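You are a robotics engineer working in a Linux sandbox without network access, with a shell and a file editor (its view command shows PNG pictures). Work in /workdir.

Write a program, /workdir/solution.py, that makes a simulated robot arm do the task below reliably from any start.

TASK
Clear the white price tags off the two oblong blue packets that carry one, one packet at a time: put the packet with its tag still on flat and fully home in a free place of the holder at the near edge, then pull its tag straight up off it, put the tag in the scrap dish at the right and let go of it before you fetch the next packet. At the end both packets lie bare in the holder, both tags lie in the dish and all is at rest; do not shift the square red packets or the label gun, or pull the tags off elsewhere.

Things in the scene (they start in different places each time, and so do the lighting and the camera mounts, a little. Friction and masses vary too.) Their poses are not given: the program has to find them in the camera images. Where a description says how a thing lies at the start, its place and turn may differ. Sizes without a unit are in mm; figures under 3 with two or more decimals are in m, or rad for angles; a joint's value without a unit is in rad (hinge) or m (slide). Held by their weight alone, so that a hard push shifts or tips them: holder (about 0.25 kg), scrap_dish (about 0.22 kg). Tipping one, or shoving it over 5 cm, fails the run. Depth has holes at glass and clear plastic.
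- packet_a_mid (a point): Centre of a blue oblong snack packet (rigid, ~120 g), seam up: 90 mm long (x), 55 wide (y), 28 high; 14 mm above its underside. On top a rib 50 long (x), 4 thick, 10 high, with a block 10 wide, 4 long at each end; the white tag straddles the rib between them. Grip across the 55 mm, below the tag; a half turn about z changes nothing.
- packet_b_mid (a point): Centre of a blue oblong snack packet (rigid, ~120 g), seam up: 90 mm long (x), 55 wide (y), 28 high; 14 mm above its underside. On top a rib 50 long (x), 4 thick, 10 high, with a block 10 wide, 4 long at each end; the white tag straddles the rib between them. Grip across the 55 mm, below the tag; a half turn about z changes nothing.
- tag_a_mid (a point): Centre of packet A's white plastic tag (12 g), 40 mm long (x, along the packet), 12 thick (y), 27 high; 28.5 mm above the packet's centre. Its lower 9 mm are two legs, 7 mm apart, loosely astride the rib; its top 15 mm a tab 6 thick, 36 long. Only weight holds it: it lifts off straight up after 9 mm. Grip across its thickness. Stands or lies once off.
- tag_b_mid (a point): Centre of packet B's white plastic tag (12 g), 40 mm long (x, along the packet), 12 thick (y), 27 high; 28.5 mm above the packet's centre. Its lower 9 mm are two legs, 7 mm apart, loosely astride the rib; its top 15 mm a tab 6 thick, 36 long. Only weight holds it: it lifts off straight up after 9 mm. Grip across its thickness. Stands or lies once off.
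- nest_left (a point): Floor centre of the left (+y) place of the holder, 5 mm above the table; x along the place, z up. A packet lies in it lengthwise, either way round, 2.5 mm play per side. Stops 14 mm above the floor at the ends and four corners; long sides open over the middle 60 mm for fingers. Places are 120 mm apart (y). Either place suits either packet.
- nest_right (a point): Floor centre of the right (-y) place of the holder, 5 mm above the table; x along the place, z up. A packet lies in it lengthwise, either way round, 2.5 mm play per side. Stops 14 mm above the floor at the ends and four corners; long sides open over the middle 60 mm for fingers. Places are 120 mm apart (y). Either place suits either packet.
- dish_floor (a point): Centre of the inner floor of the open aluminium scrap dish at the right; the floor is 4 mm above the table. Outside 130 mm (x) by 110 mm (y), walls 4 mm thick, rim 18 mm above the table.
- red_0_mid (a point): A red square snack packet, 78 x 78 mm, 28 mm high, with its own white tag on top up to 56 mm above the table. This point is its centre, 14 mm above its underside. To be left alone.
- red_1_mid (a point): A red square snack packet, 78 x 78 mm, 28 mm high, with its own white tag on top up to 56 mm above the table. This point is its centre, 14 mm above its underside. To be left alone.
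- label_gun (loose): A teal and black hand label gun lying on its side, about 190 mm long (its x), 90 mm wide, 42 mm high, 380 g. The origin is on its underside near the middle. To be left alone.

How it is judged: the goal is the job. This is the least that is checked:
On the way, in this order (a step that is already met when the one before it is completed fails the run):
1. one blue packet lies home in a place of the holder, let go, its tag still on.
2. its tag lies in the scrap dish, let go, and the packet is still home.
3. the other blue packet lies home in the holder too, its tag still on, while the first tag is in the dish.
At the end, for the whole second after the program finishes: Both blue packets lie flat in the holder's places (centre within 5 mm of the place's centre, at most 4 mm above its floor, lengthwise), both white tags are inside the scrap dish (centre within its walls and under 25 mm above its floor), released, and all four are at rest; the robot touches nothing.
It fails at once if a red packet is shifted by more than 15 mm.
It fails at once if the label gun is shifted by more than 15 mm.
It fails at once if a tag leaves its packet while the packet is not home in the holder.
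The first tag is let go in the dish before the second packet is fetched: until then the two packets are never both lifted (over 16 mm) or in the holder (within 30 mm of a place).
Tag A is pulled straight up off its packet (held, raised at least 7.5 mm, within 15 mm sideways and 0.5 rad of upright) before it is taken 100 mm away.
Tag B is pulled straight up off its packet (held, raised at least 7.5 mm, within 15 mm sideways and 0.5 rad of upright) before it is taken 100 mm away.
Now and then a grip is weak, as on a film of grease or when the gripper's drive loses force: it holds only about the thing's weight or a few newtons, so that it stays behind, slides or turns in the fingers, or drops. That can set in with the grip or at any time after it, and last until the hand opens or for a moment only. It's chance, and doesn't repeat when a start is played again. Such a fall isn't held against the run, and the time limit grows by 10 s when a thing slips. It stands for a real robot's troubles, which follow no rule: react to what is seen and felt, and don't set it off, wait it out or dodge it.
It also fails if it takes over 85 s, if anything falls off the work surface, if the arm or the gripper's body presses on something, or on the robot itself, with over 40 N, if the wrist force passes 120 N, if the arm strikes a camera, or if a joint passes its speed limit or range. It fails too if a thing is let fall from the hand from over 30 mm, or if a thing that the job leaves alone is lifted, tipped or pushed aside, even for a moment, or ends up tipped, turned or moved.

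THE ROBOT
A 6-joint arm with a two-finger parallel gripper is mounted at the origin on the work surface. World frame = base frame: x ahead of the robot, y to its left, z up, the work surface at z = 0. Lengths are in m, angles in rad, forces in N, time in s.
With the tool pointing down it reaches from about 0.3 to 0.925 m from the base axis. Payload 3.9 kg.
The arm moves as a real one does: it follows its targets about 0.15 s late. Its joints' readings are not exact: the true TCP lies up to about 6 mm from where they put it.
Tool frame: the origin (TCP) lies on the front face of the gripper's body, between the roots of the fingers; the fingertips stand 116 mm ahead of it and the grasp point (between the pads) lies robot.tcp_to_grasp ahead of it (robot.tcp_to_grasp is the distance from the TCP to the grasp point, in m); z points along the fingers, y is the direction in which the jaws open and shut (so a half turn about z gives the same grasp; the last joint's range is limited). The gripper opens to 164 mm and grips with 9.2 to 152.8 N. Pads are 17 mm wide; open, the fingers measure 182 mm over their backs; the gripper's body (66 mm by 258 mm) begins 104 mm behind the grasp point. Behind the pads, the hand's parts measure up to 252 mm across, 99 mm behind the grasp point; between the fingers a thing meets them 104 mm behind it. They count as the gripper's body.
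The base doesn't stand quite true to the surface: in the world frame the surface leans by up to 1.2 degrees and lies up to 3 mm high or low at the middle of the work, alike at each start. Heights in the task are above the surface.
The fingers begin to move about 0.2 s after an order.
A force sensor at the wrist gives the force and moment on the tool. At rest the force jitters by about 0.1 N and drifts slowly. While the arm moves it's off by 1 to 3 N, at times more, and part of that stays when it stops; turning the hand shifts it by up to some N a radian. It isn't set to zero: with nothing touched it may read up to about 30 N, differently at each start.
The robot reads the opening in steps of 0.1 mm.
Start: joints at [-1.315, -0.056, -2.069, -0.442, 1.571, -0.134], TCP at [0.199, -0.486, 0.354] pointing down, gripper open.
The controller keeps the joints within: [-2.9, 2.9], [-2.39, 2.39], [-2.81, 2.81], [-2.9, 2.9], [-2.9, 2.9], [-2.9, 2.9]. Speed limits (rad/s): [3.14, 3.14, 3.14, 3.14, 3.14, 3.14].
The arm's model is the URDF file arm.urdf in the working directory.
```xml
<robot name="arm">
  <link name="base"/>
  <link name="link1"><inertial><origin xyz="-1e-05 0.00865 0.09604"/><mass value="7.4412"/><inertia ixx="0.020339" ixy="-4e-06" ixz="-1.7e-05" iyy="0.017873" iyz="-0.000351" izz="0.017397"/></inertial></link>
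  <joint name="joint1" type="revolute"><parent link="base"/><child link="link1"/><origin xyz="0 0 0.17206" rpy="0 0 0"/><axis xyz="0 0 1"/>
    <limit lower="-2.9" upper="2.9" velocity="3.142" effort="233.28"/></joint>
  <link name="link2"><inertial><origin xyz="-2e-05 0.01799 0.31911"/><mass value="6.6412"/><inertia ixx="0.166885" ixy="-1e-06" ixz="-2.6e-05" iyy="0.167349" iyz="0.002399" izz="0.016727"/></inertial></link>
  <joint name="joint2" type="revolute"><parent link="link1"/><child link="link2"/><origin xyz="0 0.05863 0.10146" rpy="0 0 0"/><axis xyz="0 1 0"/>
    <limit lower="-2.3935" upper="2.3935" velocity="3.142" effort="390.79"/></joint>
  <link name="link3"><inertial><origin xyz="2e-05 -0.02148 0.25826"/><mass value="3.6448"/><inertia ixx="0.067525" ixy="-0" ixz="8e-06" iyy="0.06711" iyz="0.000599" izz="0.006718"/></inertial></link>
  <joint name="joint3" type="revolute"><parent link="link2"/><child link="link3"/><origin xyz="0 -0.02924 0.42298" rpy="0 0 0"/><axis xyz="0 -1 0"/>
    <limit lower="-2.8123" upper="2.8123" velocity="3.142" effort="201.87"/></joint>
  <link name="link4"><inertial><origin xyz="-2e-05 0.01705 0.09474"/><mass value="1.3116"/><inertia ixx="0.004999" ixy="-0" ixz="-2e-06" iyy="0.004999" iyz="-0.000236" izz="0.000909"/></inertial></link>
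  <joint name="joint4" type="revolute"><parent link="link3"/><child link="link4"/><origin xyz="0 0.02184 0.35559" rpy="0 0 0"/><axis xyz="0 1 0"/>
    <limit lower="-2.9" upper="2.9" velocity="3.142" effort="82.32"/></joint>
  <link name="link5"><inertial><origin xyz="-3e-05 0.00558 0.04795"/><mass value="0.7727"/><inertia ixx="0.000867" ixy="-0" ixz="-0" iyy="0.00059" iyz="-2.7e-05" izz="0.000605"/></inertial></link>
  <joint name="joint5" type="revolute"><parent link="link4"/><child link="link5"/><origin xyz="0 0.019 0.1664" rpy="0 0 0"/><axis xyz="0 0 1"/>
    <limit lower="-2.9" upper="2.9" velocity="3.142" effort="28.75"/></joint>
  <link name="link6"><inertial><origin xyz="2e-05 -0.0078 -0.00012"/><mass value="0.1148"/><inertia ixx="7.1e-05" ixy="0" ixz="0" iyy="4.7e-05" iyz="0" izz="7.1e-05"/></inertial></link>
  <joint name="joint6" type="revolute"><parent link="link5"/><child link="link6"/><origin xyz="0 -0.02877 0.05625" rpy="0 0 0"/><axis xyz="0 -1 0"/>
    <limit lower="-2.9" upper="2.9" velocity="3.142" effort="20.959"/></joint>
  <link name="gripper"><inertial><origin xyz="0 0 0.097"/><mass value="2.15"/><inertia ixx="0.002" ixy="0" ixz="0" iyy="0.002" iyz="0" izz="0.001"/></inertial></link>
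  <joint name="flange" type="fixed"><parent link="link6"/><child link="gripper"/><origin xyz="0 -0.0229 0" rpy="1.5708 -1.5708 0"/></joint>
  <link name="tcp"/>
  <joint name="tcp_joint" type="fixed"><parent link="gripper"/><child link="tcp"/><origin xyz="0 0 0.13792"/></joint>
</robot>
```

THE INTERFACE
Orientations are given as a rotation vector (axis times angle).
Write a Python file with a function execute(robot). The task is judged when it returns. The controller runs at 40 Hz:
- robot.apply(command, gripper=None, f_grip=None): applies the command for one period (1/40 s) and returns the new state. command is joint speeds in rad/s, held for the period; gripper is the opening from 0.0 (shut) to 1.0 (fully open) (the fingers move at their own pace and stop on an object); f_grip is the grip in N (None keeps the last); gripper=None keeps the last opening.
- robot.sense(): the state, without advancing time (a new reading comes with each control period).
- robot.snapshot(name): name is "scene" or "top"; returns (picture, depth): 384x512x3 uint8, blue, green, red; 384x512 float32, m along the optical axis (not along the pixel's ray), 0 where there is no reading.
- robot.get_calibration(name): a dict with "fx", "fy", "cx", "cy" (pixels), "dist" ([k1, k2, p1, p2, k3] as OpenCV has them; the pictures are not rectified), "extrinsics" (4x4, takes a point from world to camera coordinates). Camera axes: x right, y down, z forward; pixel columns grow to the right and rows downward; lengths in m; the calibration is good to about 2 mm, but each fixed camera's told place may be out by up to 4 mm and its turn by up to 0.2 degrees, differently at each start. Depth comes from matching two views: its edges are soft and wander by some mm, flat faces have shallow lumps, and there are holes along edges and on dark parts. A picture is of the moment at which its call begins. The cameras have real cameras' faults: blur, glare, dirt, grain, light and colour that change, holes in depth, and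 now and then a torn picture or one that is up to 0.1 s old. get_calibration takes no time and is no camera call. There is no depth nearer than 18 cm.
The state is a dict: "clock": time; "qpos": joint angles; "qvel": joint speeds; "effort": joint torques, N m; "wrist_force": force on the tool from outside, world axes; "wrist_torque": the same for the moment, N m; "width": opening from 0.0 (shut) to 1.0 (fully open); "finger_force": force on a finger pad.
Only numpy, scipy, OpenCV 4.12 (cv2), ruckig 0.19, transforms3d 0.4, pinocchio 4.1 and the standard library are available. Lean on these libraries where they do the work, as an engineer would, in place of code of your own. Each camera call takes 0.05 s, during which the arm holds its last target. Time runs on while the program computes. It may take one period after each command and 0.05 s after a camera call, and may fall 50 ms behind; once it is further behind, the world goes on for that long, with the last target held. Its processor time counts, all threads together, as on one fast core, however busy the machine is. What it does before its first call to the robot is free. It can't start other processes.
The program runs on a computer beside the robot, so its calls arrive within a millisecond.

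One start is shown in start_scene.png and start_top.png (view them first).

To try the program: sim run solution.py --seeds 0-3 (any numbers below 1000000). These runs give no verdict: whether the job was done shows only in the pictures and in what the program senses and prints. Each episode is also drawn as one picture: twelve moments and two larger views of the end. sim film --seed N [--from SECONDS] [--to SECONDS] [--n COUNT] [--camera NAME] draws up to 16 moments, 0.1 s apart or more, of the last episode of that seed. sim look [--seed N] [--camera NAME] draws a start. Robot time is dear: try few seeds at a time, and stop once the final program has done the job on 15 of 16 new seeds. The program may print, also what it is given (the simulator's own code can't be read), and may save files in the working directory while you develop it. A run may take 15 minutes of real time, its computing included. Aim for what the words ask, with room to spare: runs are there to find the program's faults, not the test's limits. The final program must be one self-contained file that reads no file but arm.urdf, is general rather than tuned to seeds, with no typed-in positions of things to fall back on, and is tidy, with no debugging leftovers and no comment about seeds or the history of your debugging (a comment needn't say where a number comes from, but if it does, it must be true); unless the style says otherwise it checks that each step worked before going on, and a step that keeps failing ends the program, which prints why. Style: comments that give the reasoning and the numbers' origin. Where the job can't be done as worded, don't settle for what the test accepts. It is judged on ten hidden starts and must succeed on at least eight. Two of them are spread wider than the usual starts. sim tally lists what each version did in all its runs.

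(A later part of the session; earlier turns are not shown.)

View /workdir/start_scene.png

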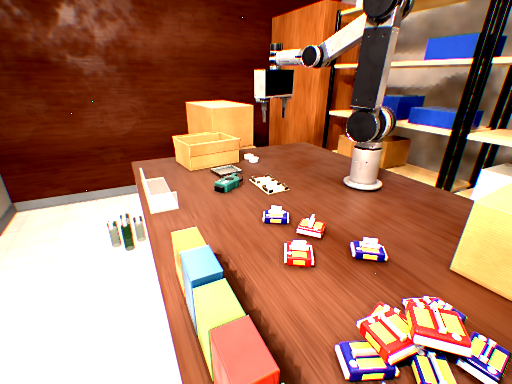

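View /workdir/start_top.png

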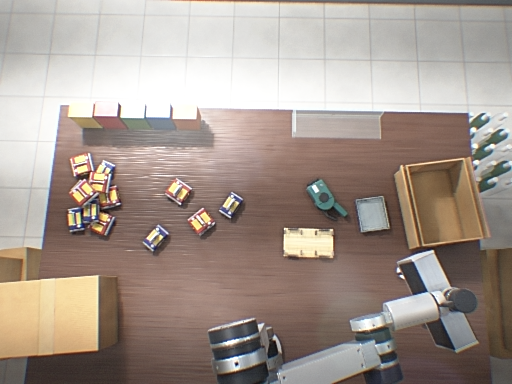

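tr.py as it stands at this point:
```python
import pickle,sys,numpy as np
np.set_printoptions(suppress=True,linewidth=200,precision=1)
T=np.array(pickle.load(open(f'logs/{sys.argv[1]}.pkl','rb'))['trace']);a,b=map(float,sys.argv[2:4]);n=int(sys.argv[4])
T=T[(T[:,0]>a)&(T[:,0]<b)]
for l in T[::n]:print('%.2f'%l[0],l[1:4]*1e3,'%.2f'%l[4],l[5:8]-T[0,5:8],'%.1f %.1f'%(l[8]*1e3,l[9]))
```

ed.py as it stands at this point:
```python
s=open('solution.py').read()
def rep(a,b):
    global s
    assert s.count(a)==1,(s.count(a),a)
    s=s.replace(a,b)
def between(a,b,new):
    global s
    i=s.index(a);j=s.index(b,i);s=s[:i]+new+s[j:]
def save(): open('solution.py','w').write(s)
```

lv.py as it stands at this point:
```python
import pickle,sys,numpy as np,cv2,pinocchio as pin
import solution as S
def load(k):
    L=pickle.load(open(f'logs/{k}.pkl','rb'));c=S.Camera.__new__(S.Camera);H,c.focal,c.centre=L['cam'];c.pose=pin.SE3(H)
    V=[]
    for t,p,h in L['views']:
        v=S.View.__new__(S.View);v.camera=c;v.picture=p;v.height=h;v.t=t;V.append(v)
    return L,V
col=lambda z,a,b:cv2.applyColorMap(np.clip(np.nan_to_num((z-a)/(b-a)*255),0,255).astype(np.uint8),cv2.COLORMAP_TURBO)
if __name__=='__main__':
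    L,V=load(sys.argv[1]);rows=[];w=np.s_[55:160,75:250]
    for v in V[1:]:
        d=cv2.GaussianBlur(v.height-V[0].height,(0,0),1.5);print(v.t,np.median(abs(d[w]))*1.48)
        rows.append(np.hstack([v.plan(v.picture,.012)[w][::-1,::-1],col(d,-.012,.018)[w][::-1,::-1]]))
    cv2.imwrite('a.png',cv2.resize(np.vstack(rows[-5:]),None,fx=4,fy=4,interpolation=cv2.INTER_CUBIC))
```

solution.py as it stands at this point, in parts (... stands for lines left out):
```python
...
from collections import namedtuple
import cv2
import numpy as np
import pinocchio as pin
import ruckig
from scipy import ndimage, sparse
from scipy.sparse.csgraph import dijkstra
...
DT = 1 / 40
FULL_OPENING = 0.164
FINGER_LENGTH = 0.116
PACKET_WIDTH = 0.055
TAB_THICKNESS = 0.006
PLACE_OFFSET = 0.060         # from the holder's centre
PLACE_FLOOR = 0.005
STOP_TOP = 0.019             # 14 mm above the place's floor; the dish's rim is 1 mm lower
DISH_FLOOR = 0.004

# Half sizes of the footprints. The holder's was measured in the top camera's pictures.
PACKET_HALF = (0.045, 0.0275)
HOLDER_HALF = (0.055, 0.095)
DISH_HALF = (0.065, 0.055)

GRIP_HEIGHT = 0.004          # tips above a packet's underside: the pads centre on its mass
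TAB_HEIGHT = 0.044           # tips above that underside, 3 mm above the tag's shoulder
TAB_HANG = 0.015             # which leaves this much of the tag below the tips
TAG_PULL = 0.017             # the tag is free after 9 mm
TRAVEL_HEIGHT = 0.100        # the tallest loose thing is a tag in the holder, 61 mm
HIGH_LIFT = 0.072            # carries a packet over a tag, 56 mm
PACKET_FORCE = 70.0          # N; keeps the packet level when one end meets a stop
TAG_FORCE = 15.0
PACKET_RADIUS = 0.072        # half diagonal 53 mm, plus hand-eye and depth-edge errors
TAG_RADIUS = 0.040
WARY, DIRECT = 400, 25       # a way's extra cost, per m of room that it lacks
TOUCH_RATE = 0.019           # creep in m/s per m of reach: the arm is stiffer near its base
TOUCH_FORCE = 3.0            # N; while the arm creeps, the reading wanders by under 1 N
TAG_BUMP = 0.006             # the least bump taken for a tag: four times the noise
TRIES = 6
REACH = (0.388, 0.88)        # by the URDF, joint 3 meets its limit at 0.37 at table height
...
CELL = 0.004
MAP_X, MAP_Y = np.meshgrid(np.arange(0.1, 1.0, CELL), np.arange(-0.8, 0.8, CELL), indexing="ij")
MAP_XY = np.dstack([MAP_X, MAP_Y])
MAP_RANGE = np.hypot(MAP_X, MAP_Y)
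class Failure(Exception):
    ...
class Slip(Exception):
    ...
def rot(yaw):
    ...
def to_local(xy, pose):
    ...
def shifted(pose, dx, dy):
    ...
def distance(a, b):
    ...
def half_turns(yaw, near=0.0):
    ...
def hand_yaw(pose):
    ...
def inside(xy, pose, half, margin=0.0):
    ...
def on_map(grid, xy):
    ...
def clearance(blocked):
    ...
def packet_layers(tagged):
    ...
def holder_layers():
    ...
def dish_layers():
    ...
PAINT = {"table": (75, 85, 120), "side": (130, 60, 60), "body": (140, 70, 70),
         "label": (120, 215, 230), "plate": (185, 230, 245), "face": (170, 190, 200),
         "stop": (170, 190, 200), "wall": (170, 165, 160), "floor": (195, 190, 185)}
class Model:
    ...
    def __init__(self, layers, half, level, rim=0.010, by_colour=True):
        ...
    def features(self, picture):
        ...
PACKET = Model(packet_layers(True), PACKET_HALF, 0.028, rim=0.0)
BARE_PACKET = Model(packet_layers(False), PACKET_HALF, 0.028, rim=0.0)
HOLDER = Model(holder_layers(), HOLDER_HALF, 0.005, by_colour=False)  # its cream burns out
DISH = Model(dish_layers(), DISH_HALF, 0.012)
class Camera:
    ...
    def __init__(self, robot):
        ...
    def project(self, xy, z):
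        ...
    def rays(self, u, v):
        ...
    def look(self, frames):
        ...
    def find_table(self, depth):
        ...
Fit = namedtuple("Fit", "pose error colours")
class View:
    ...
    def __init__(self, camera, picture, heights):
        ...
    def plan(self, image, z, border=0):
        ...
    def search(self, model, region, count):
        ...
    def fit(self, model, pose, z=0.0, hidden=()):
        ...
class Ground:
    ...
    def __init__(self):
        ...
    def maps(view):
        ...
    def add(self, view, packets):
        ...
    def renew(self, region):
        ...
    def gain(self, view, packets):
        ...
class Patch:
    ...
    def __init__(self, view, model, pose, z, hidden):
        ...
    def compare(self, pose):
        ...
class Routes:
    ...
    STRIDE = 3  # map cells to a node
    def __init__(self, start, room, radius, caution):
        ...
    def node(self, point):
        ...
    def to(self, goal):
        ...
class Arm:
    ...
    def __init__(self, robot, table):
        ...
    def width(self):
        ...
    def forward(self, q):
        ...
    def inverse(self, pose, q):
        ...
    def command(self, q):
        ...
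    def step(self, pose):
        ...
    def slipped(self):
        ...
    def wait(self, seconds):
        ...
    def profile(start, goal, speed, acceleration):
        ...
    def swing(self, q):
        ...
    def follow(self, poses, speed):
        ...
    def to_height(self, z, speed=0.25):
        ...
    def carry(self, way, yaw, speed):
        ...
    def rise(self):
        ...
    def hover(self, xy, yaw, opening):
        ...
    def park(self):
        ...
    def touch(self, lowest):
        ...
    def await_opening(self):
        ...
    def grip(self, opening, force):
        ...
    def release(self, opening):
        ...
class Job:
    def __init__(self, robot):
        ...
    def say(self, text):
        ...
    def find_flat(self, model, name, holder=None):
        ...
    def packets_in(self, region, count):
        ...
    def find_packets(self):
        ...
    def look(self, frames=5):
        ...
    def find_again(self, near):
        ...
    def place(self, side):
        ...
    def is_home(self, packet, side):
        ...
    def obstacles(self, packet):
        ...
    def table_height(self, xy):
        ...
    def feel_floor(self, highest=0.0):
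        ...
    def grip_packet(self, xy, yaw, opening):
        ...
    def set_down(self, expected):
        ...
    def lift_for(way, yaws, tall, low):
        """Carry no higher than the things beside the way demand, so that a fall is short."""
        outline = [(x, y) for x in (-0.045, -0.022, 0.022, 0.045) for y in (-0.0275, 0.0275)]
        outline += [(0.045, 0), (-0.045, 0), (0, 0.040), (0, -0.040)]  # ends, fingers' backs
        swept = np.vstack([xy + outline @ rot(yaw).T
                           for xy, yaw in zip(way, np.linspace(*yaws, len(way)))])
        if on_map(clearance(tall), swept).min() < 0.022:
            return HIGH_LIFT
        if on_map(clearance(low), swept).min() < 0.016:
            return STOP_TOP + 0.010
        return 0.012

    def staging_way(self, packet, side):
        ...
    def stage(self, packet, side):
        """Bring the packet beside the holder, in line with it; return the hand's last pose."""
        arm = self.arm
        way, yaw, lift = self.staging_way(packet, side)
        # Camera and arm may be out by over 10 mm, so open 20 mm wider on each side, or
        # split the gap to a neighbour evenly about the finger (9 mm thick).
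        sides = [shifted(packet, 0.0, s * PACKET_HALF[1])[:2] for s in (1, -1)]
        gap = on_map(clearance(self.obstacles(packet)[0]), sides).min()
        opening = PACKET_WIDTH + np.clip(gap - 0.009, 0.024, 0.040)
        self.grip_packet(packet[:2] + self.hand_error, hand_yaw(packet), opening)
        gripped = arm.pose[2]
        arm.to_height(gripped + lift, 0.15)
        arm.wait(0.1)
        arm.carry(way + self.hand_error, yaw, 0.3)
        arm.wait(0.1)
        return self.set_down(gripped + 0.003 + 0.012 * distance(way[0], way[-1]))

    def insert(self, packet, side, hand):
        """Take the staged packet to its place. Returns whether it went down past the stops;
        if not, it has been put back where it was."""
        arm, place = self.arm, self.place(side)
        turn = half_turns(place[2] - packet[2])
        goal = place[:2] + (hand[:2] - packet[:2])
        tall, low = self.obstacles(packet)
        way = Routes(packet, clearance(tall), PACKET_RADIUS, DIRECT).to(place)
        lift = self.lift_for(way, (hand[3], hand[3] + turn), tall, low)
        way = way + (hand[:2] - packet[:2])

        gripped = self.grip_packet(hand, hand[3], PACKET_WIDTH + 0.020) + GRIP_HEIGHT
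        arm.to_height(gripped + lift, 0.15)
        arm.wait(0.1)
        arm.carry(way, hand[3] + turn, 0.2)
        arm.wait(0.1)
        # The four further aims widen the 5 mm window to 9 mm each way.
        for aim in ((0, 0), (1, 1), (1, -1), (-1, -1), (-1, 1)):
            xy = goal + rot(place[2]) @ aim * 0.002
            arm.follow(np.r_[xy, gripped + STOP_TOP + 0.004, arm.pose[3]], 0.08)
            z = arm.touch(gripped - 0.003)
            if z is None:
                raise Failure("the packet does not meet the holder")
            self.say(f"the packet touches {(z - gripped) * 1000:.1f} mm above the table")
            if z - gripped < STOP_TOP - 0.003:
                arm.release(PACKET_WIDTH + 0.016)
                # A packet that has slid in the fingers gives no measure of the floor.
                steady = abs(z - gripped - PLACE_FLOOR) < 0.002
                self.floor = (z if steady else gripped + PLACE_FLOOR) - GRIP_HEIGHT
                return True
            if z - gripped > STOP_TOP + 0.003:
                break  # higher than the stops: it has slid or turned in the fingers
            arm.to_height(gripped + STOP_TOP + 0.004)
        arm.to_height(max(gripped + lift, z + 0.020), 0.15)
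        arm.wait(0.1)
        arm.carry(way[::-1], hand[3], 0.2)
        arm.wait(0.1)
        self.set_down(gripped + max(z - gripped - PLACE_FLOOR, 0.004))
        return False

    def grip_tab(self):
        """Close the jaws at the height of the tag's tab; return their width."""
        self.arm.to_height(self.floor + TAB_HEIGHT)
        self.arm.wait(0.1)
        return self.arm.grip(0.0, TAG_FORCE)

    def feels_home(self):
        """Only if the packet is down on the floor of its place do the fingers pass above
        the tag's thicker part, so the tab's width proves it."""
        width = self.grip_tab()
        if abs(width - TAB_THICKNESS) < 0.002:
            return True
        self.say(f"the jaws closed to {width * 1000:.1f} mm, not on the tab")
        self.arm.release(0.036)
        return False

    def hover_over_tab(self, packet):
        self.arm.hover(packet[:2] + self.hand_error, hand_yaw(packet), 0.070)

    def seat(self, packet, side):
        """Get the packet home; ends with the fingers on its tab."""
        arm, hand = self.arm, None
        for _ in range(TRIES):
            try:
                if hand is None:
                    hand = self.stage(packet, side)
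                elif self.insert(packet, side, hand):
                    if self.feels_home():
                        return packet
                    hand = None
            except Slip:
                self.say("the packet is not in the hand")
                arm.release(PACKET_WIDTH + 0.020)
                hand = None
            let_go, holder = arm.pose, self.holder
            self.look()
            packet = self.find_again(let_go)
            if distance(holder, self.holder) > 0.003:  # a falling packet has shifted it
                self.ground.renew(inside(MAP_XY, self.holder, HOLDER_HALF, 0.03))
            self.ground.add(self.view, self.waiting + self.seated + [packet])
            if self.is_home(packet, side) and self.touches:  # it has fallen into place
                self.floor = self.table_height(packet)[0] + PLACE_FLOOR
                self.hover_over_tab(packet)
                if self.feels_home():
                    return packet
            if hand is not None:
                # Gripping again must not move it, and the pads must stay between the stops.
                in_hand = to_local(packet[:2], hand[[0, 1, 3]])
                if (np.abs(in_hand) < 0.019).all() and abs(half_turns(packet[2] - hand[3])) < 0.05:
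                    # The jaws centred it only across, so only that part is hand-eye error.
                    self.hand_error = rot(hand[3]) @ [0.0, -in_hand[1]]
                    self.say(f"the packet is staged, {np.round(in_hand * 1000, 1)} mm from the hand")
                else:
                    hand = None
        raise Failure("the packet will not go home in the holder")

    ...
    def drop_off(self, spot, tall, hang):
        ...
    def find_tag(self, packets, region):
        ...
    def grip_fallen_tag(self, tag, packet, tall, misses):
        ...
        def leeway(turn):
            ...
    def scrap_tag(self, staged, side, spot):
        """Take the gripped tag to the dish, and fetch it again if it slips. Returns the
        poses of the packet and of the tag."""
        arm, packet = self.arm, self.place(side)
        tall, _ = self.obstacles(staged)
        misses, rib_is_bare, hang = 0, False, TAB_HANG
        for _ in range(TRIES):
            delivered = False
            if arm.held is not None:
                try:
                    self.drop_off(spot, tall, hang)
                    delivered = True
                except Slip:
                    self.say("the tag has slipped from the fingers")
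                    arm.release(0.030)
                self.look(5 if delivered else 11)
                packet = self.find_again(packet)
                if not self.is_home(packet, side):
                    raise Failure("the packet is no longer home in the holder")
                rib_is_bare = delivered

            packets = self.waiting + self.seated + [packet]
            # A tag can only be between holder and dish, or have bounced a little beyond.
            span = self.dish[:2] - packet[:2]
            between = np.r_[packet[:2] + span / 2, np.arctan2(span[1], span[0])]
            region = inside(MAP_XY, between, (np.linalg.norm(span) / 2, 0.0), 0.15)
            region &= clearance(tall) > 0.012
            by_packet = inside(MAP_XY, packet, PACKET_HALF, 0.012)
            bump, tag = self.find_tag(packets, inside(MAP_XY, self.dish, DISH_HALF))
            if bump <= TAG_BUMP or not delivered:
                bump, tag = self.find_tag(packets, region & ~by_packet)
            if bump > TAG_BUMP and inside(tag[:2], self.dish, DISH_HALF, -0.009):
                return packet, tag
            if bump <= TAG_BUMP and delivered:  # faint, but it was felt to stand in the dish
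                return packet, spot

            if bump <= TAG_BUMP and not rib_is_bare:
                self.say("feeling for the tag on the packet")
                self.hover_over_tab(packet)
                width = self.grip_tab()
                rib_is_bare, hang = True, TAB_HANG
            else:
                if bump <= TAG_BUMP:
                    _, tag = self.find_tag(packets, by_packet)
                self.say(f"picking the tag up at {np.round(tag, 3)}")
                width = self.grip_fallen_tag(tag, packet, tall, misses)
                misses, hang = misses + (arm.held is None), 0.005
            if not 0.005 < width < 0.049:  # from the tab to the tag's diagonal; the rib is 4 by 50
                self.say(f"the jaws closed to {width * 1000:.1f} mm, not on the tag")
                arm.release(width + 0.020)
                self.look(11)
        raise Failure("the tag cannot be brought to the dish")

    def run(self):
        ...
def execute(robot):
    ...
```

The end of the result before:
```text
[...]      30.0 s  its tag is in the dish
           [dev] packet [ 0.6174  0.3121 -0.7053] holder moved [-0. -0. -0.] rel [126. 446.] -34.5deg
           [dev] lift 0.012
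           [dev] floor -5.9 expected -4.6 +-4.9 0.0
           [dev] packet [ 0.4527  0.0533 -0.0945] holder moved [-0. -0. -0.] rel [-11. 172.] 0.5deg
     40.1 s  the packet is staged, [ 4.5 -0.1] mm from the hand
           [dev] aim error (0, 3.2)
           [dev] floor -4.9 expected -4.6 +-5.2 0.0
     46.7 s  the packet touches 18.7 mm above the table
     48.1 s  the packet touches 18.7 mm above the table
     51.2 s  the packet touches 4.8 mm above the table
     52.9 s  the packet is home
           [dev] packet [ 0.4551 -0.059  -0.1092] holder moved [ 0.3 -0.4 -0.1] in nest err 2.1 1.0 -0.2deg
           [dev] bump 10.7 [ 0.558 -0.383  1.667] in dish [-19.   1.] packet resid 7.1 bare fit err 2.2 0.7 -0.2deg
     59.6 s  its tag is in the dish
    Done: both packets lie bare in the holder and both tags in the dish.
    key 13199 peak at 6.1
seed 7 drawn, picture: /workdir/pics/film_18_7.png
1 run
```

```bash
cd /workdir; python3 tr.py 03166 18.2 20.6 3; sim film --seed 6 --from 19 --to 24 --n 4 --camera scene
```

View /workdir/pics/film_17_6.png

```text
18.23 [ 455.1 -191.    23.7] -0.05 [0. 0. 0.] 54.6 69.9
18.30 [ 454.9 -190.9   22.3] -0.05 [0.2 0.1 0.9] 54.6 69.9
18.38 [ 454.8 -190.9   21.8] -0.05 [-0.   0.2  0.9] 54.6 69.9
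18.45 [ 454.9 -191.    21.6] -0.05 [0.1 0.  1.3] 54.6 69.9
18.52 [ 454.9 -191.    21.6] -0.05 [0.3 0.5 1.1] 54.6 69.9
18.60 [ 454.9 -191.    21.5] -0.05 [0.4 0.3 1. ] 54.6 69.9
18.68 [ 454.9 -191.    21. ] -0.05 [0.1 0.1 1.4] 54.6 69.9
18.75 [ 454.8 -191.    20.4] -0.05 [0.3 0.3 1.1] 54.6 69.9
18.82 [ 454.8 -191.    19.7] -0.05 [0.  0.5 1.1] 54.6 69.9
18.90 [ 454.8 -191.    19. ] -0.05 [-0.   0.1  1.1] 54.6 69.9
18.98 [ 454.8 -191.    18.2] -0.05 [0.  0.2 1.3] 54.6 69.9
19.05 [ 454.8 -191.    17.5] -0.05 [0.  0.7 0.9] 54.6 69.9
19.12 [ 454.8 -191.    16.8] -0.05 [-0.2 -0.   1.4] 54.6 69.9
19.20 [ 454.8 -191.    16.1] -0.05 [-0.1  0.3  1.2] 54.6 69.9
19.27 [ 454.8 -191.    15.4] -0.05 [0.2 0.1 0.9] 54.6 69.9
19.35 [ 454.8 -191.    14.7] -0.05 [0.2 0.1 1.1] 54.6 69.9
19.43 [ 454.8 -191.    14. ] -0.05 [0.2 0.1 1.2] 54.6 69.9
19.50 [ 454.8 -191.    13.3] -0.05 [0.2 0.5 1.1] 54.6 69.9
19.57 [ 454.8 -191.    12.6] -0.05 [0.2 0.3 1.5] 54.6 69.9
19.65 [ 454.8 -191.    11.9] -0.05 [0.1 0.4 1.4] 54.6 69.9
19.73 [ 454.8 -191.    11.2] -0.05 [0.3 0.4 1.2] 54.6 69.9
19.80 [ 454.8 -191.    10.5] -0.05 [0.5 0.3 0.8] 54.6 69.9
19.88 [ 454.8 -191.     9.8] -0.05 [0.5 0.3 1. ] 54.6 69.9
19.95 [ 454.8 -191.     9.1] -0.05 [0.3 0.5 1. ] 54.6 69.9
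20.02 [ 455.1 -191.1    8.7] -0.05 [-0.6  0.7  6. ] 54.6 69.9
20.10 [ 455.3 -191.2    8.6] -0.05 [0.1 0.3 5.4] 54.6 69.9
20.18 [ 455.  -191.1    8.7] -0.05 [0.5 0.4 4.7] 54.6 69.9
20.25 [ 454.8 -190.9    8.8] -0.05 [-0.1  0.   2.8] 55.7 0.0
20.32 [ 454.6 -190.8    8.7] -0.05 [-0.   0.5  2.8] 63.8 0.0
20.40 [ 454.6 -190.8    8.9] -0.05 [-0.1  0.4  2.9] 69.5 0.0
20.48 [ 454.6 -190.8    9. ] -0.05 [0.3 0.4 2.7] 70.7 0.0
20.55 [ 454.3 -190.7    9.7] -0.05 [0.3 0.  2.1] 70.9 0.0
picture: /workdir/pics/part_0_6.png
```

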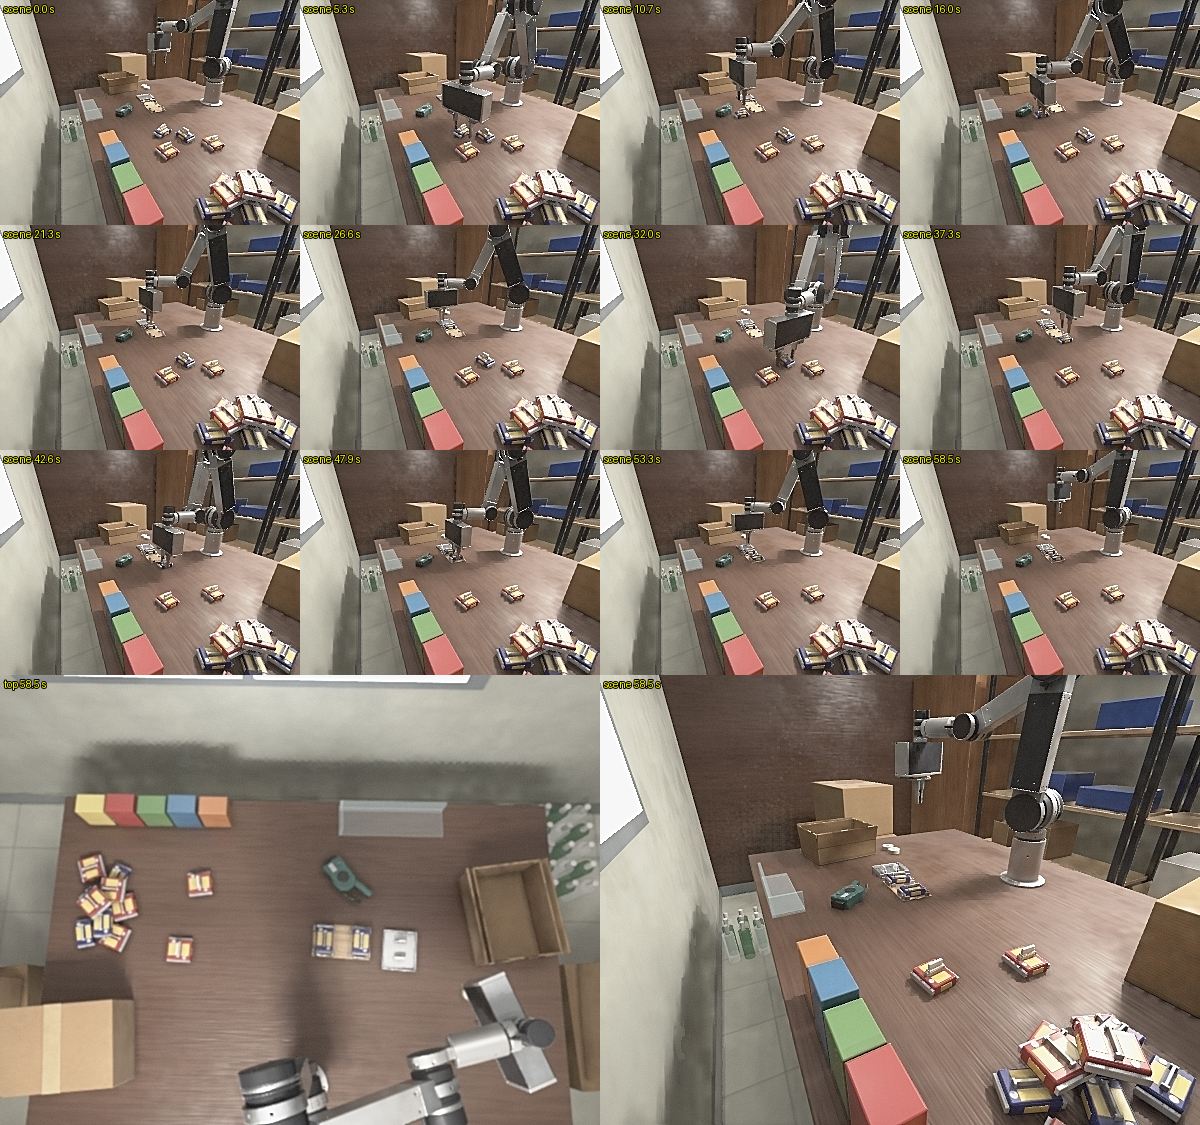

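```bash
cd /workdir; python3 - <<'E'
from ed import *
between("        # The four further aims widen","        arm.wait(0.1)\n        arm.carry(way[::-1]",'''        # The height at which it touches tells what it stands on, and so along which axis
        # to try again. Aiming 3 mm to either side widens the 5 mm window to 11 mm.
        aim, shifts = np.zeros(2), ([0.003, -0.003], [0.003, -0.003])
        while True:
            arm.follow(np.r_[goal + rot(place[2]) @ aim, gripped + STOP_TOP + 0.004, arm.pose[3]], 0.08)
            z = arm.touch(gripped - 0.003)
            if z is None:
                raise Failure("the packet does not meet the holder")
            height = z - gripped
            self.say(f"the packet touches {height * 1000:.1f} mm above the table")
            if abs(height - PLACE_FLOOR) < 0.0022:
                arm.release(PACKET_WIDTH + 0.016)
                self.floor = z - GRIP_HEIGHT
                return True
            if height < PLACE_FLOOR:  # the fingers have slid down it, on to the plate
                raise Slip
            misfits = np.abs(height - np.array([CRIMP_ON_STOP, STOP_TOP]))
            axis = misfits.argmin()
            if misfits[axis] > 0.0022 or not shifts[axis]:
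                break  # it must have slid or turned in the fingers
            aim[axis] = shifts[axis].pop(0)
            arm.to_height(gripped + STOP_TOP + 0.004)
        arm.to_height(max(gripped + lift, z + 0.020), 0.15)
''')
rep("DISH_FLOOR = 0.004\n","DISH_FLOOR = 0.004\n")
rep("GRIP_HEIGHT = ","CRIMP_ON_STOP = 0.011        # felt: a packet's underside when its crimp rests on an end stop\nGRIP_HEIGHT = ")
rep("Returns whether it went down past the stops;\n        if not,","Returns whether it went down to the floor;\n        if not,")
between("            if self.is_home(packet, side) and self.touches","            if hand is not None:\n                # Grip","")
between("    def feels_home(self):","    def seat(self",'''    def holds_tab(self):
        """A packet that had tilted on being let go would bring the tag's thicker part
        between the fingers."""
        width = self.grip_tab()
        if abs(width - TAB_THICKNESS) < 0.002:
            return True
        self.say(f"the jaws closed to {width * 1000:.1f} mm, not on the tab")
        self.arm.release(0.036)
        return False

''')
rep("self.feels_home()","self.holds_tab()")
rep("                self.hover_over_tab(packet)\n","                arm.hover(packet[:2] + self.hand_error, hand_yaw(packet), 0.070)\n")
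rep('''        """Get the packet home; ends with the fingers on its tab."""''','''        """Get the packet home and the fingers on its tab; return where it was last staged.
        A packet that has slipped is staged anew from wherever it lies, even from its place:
        the camera can't tell home from resting on a stop by the crimp."""''')
save()
E
mk(){ (cat solution.py tail.py; echo "FAULTS=$2; OFFS=$3"; cat force.py) > $1; }
mk f1.py "[]" "[(3.2,0),(-3.2,3.2)]"; mk f2.py "[('stage',1,1.9),('insert',1,1.5),('drop_off',1,0.62)]" "[]"; sed -i 's/^        return 0.012$/        return HIGH_LIFT/' f2.py
sim run f1.py --seeds 8; sim run f2.py --seeds 3
```

```text
seed 8: ran (66.93 s, 2.01 s of it while the program computed)
  peaks (forces smoothed over 0.04 s; joint_speed as a share of its limit): {'wrist_N': 31.74, 'joint_speed': 0.67}
  printed:
    /workdir/f1.py:915: RuntimeWarning: divide by zero encountered in divide
      weights = np.clip(shape / np.percentile(shape, 95) - 0.4, 1e-6, 0.4)
    /workdir/f1.py:915: RuntimeWarning: invalid value encountered in divide
      weights = np.clip(shape / np.percentile(shape, 95) - 0.4, 1e-6, 0.4)
           [dev] lift 0.012
           [dev] floor -7.9 expected 0.0 +-13.0 0.0
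           [dev] packet [ 0.6064 -0.0089  0.1168] holder moved [ 0.  -0.1 -0. ] rel [128.  60.] 0.4deg
     12.0 s  the packet is staged, [ 2.3 -1.2] mm from the hand
           [dev] aim error (3.2, 0)
           [dev] floor -7.9 expected -7.9 +-4.8 0.0
     19.4 s  the packet touches 11.1 mm above the table
     21.6 s  the packet touches 11.3 mm above the table
     24.6 s  the packet touches 5.5 mm above the table
     26.3 s  the packet is home
           [dev] packet [ 0.493  -0.1426  0.1052] holder moved [0.  0.2 0.2] in nest err 0.5 -1.0 -0.4deg
           [dev] bump 0.1 [nan nan nan] in dish [nan nan] packet resid 4.6 bare fit err 0.4 -1.1 -0.3deg
           [dev] bump 0.1 [nan nan nan] in dish [nan nan] packet resid 4.6 bare fit err 0.4 -1.1 -0.3deg
     33.1 s  its tag is in the dish
           [dev] packet [ 0.4367  0.3062 -0.5496] holder moved [-0. -0. -0.] rel [ -5. 391.] -37.9deg
           [dev] lift 0.012
           [dev] floor -7.1 expected -7.9 +-6.3 0.0
           [dev] packet [0.4148 0.0766 0.1217] holder moved [-0.1  0.   0.1] rel [-52. 166.] 0.5deg
     43.3 s  the packet is staged, [ 2.9 -0.9] mm from the hand
           [dev] aim error (-3.2, 3.2)
           [dev] floor -6.7 expected -7.9 +-5.5 0.0
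     49.8 s  the packet touches 18.5 mm above the table
     51.3 s  the packet touches 18.6 mm above the table
     53.7 s  the packet touches 10.4 mm above the table
     56.8 s  the packet touches 4.7 mm above the table
     58.5 s  the packet is home
           [dev] packet [ 0.4786 -0.0222  0.0974] holder moved [ 0.  -0.4 -0.1] in nest err -0.4 0.7 -0.8deg
           [dev] bump -0.0 [nan nan nan] in dish [nan nan] packet resid 10.7 bare fit err -0.4 0.3 -0.6deg
           [dev] bump 2.2 [ 0.452 -0.177  2.747] in dish [-38. 173.] packet resid 10.7 bare fit err -0.4 0.3 -0.6deg
     65.6 s  its tag is in the dish
    Done: both packets lie bare in the holder and both tags in the dish.
    key 42205 peak at 36.5
seed 8 drawn, picture: /workdir/pics/film_19_8.png
1 run
seed 3: ran (94.03 s, 2.76 s of it while the program computed)
  peaks (forces smoothed over 0.04 s; joint_speed as a share of its limit): {'wrist_N': 45.16, 'joint_speed': 0.67}
  printed:
           [dev] lift 0.028999999999999998
           [dev] floor 2.9 expected 0.0 +-13.0 0.0
      6.4 s  the packet is not in the hand
           [dev] packet [0.5893 0.3941 0.2262] holder moved [-0.  0.  0.] rel [164. 593.] 11.0deg
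           [dev] lift 0.028999999999999998
           [dev] floor 2.9 expected 2.9 +-3.0 0.0
           [dev] packet [ 0.315  -0.2661  0.0477] holder moved [-0.  0.  0.] rel [-133.  -57.] 0.7deg
     21.8 s  the packet is staged, [-1.2 -6.1] mm from the hand
           [dev] aim error (0, 0)
           [dev] floor 2.3 expected 2.9 +-11.5 0.0
           [dev] forced drop at 27.7
     28.1 s  the packet is not in the hand
           [dev] packet [ 0.453  -0.2654  0.0367] holder moved [ 1.9 -0.7  0.5] in nest err 2.3 -0.4 -0.4deg
           [dev] lift 0.028999999999999998
           [dev] floor 6.8 expected 2.3 +-4.6 0.019
           [dev] packet [ 0.3151 -0.26    0.0459] holder moved [ 0.  -0.8 -0.1] rel [-135.  -49.] 0.3deg
     41.3 s  the packet is staged, [-0.9 -6. ] mm from the hand
           [dev] aim error (0, 0)
           [dev] floor 2.3 expected 2.3 +-3.1 0.0
     48.8 s  the packet touches 4.5 mm above the table
     50.6 s  the packet is home
           [dev] forced drop at 51.2
     51.6 s  the tag has slipped from the fingers
           [dev] packet [ 0.4522 -0.2648  0.0364] holder moved [0.  0.9 0.1] in nest err 1.6 0.1 -0.3deg
           [dev] bump 1.9 [ 0.502 -0.459  2.944] in dish [  6. -53.] packet resid 10.3 bare fit err 1.6 0.3 0.0deg
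           [dev] bump 3.4 [ 0.408 -0.283  1.874] in dish [-112.  108.] packet resid 10.3 bare fit err 1.6 0.3 0.0deg
     54.2 s  feeling for the tag on the packet
           [dev] packet [ 0.4515 -0.2645  0.0369] holder moved [-0.   0.1 -0. ] in nest err 0.9 0.3 -0.2deg
           [dev] bump 7.8 [ 0.536 -0.403  1.479] in dish [32.  6.] packet resid 8.3 bare fit err 1.1 0.1 0.0deg
     63.1 s  its tag is in the dish
           [dev] packet [ 0.4217  0.461  -0.703 ] holder moved [-0.  0. -0.] rel [  1. 666.] -42.6deg
           [dev] lift 0.072
           [dev] floor 3.6 expected 2.9 +-5.2 0.0
           [dev] packet [ 0.4572 -0.0281  0.0467] holder moved [-0. -0. -0.] rel [ 16. 176.] 0.3deg
     75.5 s  the packet is staged, [ 9.3 -2.5] mm from the hand
           [dev] aim error (0, 0)
           [dev] floor 2.7 expected 2.3 +-6.2 0.0
     83.7 s  the packet touches 4.6 mm above the table
     85.4 s  the packet is home
           [dev] packet [ 0.4463 -0.1459  0.0349] holder moved [ 0.4 -0.3  0.5] in nest err 0.6 -0.7 -0.8deg
           [dev] bump 8.2 [ 0.485 -0.41   1.523] in dish [-18.  -7.] packet resid 5.6 bare fit err 0.6 -1.3 -0.7deg
     92.7 s  its tag is in the dish
    Done: both packets lie bare in the holder and both tags in the dish.
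    key 24997 peak at 28.3
seed 3 drawn, picture: /workdir/pics/film_20_3.png
1 run
```

```bash
cd /workdir; python3 lv.py 42205; python3 tr.py 24997 5.2 7 4; echo; python3 tr.py 24997 27.5 29 3
```

View /workdir/a.png

View /workdir/pics/film_19_8.png

```text
11.9333 0.0015602872
32.875 0.0016077372
43.2167 0.0015990555
65.4333 0.0017655893
5.22 [590.  392.8   3. ] 0.23 [0. 0. 0.] 95.0 3.2
5.32 [589.4 392.5   3.8] 0.23 [ 4.   2.8 -6.3] 95.0 0.0
5.42 [589.2 392.4   5.4] 0.23 [ 3.9  3.2 -5.9] 95.0 0.0
5.52 [589.2 392.4   6.1] 0.23 [ 3.9  3.5 -6.3] 95.0 0.0
5.62 [589.4 392.5   6.5] 0.23 [ 4.1  3.2 -6.5] 85.8 0.0
5.72 [589.6 392.6   6.8] 0.23 [ 3.9  3.3 -6. ] 71.6 0.0
5.82 [589.7 392.6   7. ] 0.23 [ 5.   2.  -6.5] 56.7 0.0
5.92 [589.7 392.6   7. ] 0.23 [ 4.3  3.2 -6.7] 54.6 70.0
6.02 [589.7 392.6   7. ] 0.23 [ 4.2  3.5 -7.7] 54.6 70.0
6.12 [589.6 392.5   7.8] 0.23 [ 4.1  3.1 -8. ] 54.9 5.9
6.22 [589.4 392.5  13.8] 0.23 [ 2.9  3.  -8.1] 54.9 4.7
6.32 [590.  392.8  25.2] 0.23 [ 3.3  3.2 -6.4] 54.9 4.7
6.42 [590.7 393.1  34. ] 0.23 [ 4.4  3.7 -5.1] 50.5 0.0
6.52 [590.3 392.9  36.2] 0.23 [ 3.5  3.  -6. ] 49.2 0.0
6.62 [590.  392.7  36.2] 0.23 [ 4.   3.4 -6.1] 50.1 0.0
6.72 [589.9 392.7  36.1] 0.23 [ 3.8  3.4 -6.4] 61.7 0.0
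6.82 [589.9 392.7  36.1] 0.23 [ 4.   3.2 -6.1] 72.8 0.0
6.92 [589.9 392.7  36.1] 0.23 [ 4.2  3.2 -6.5] 74.7 0.0

27.51 [ 416.5 -264.6   35.9] 0.03 [0. 0. 0.] 54.6 69.9
27.58 [ 430.4 -262.7   35.9] 0.02 [ 1.7 -0.3 -0.9] 54.6 69.9
27.66 [ 440.9 -260.7   35.9] 0.02 [ 1.8 -0.3  1.5] 54.6 69.9
27.73 [ 446.5 -259.4   35.9] 0.02 [1.1 0.2 2.9] 55.8 0.0
27.81 [ 448.6 -258.8   35.9] 0.02 [ 0.1 -0.3  2.7] 56.4 0.0
27.88 [ 449.2 -258.6   35.7] 0.02 [-0.3  0.2  2.9] 56.5 0.0
27.96 [ 449.2 -258.4   34.7] 0.02 [-0.6  0.1  2.7] 55.5 0.0
28.03 [ 450.1 -258.9   33.2] 0.02 [-8.   7.6 24.5] 50.6 14.4
28.11 [ 451.6 -259.8   33. ] 0.02 [-11.8   8.9  40.8] 49.7 28.0
28.18 [ 452.2 -260.3   32.9] 0.02 [-12.7   9.7  44.4] 49.5 30.1
28.26 [ 452.4 -260.4   32.9] 0.02 [-13.6   9.7  45.2] 49.5 30.4
28.33 [ 452.3 -261.    32.9] 0.02 [-4.  -0.1 29.8] 55.5 11.9
28.41 [ 451.6 -260.6   31.9] 0.02 [ 0.4 -0.6  3.6] 65.7 0.0
28.48 [ 450.4 -259.6   30.5] 0.02 [-0.5  0.5  2.3] 72.9 0.0
28.56 [ 450.1 -259.2   30.1] 0.02 [-0.5  0.1  2.5] 74.6 0.0
28.63 [ 449.7 -258.8   29.8] 0.02 [-0.4 -0.2  1.1] 75.0 0.0
28.71 [ 448.7 -257.9   31.6] 0.02 [-0.8  0.7  0.3] 75.0 0.0
28.78 [ 448.  -257.3   38.6] 0.02 [-0.5  0.6  1.4] 75.0 0.0
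28.86 [ 448.2 -257.4   51.3] 0.02 [-0.9  0.1  0.8] 75.0 0.0
28.93 [ 448.7 -257.7   67. ] 0.02 [-1.4 -0.3  2.1] 75.0 0.0
```

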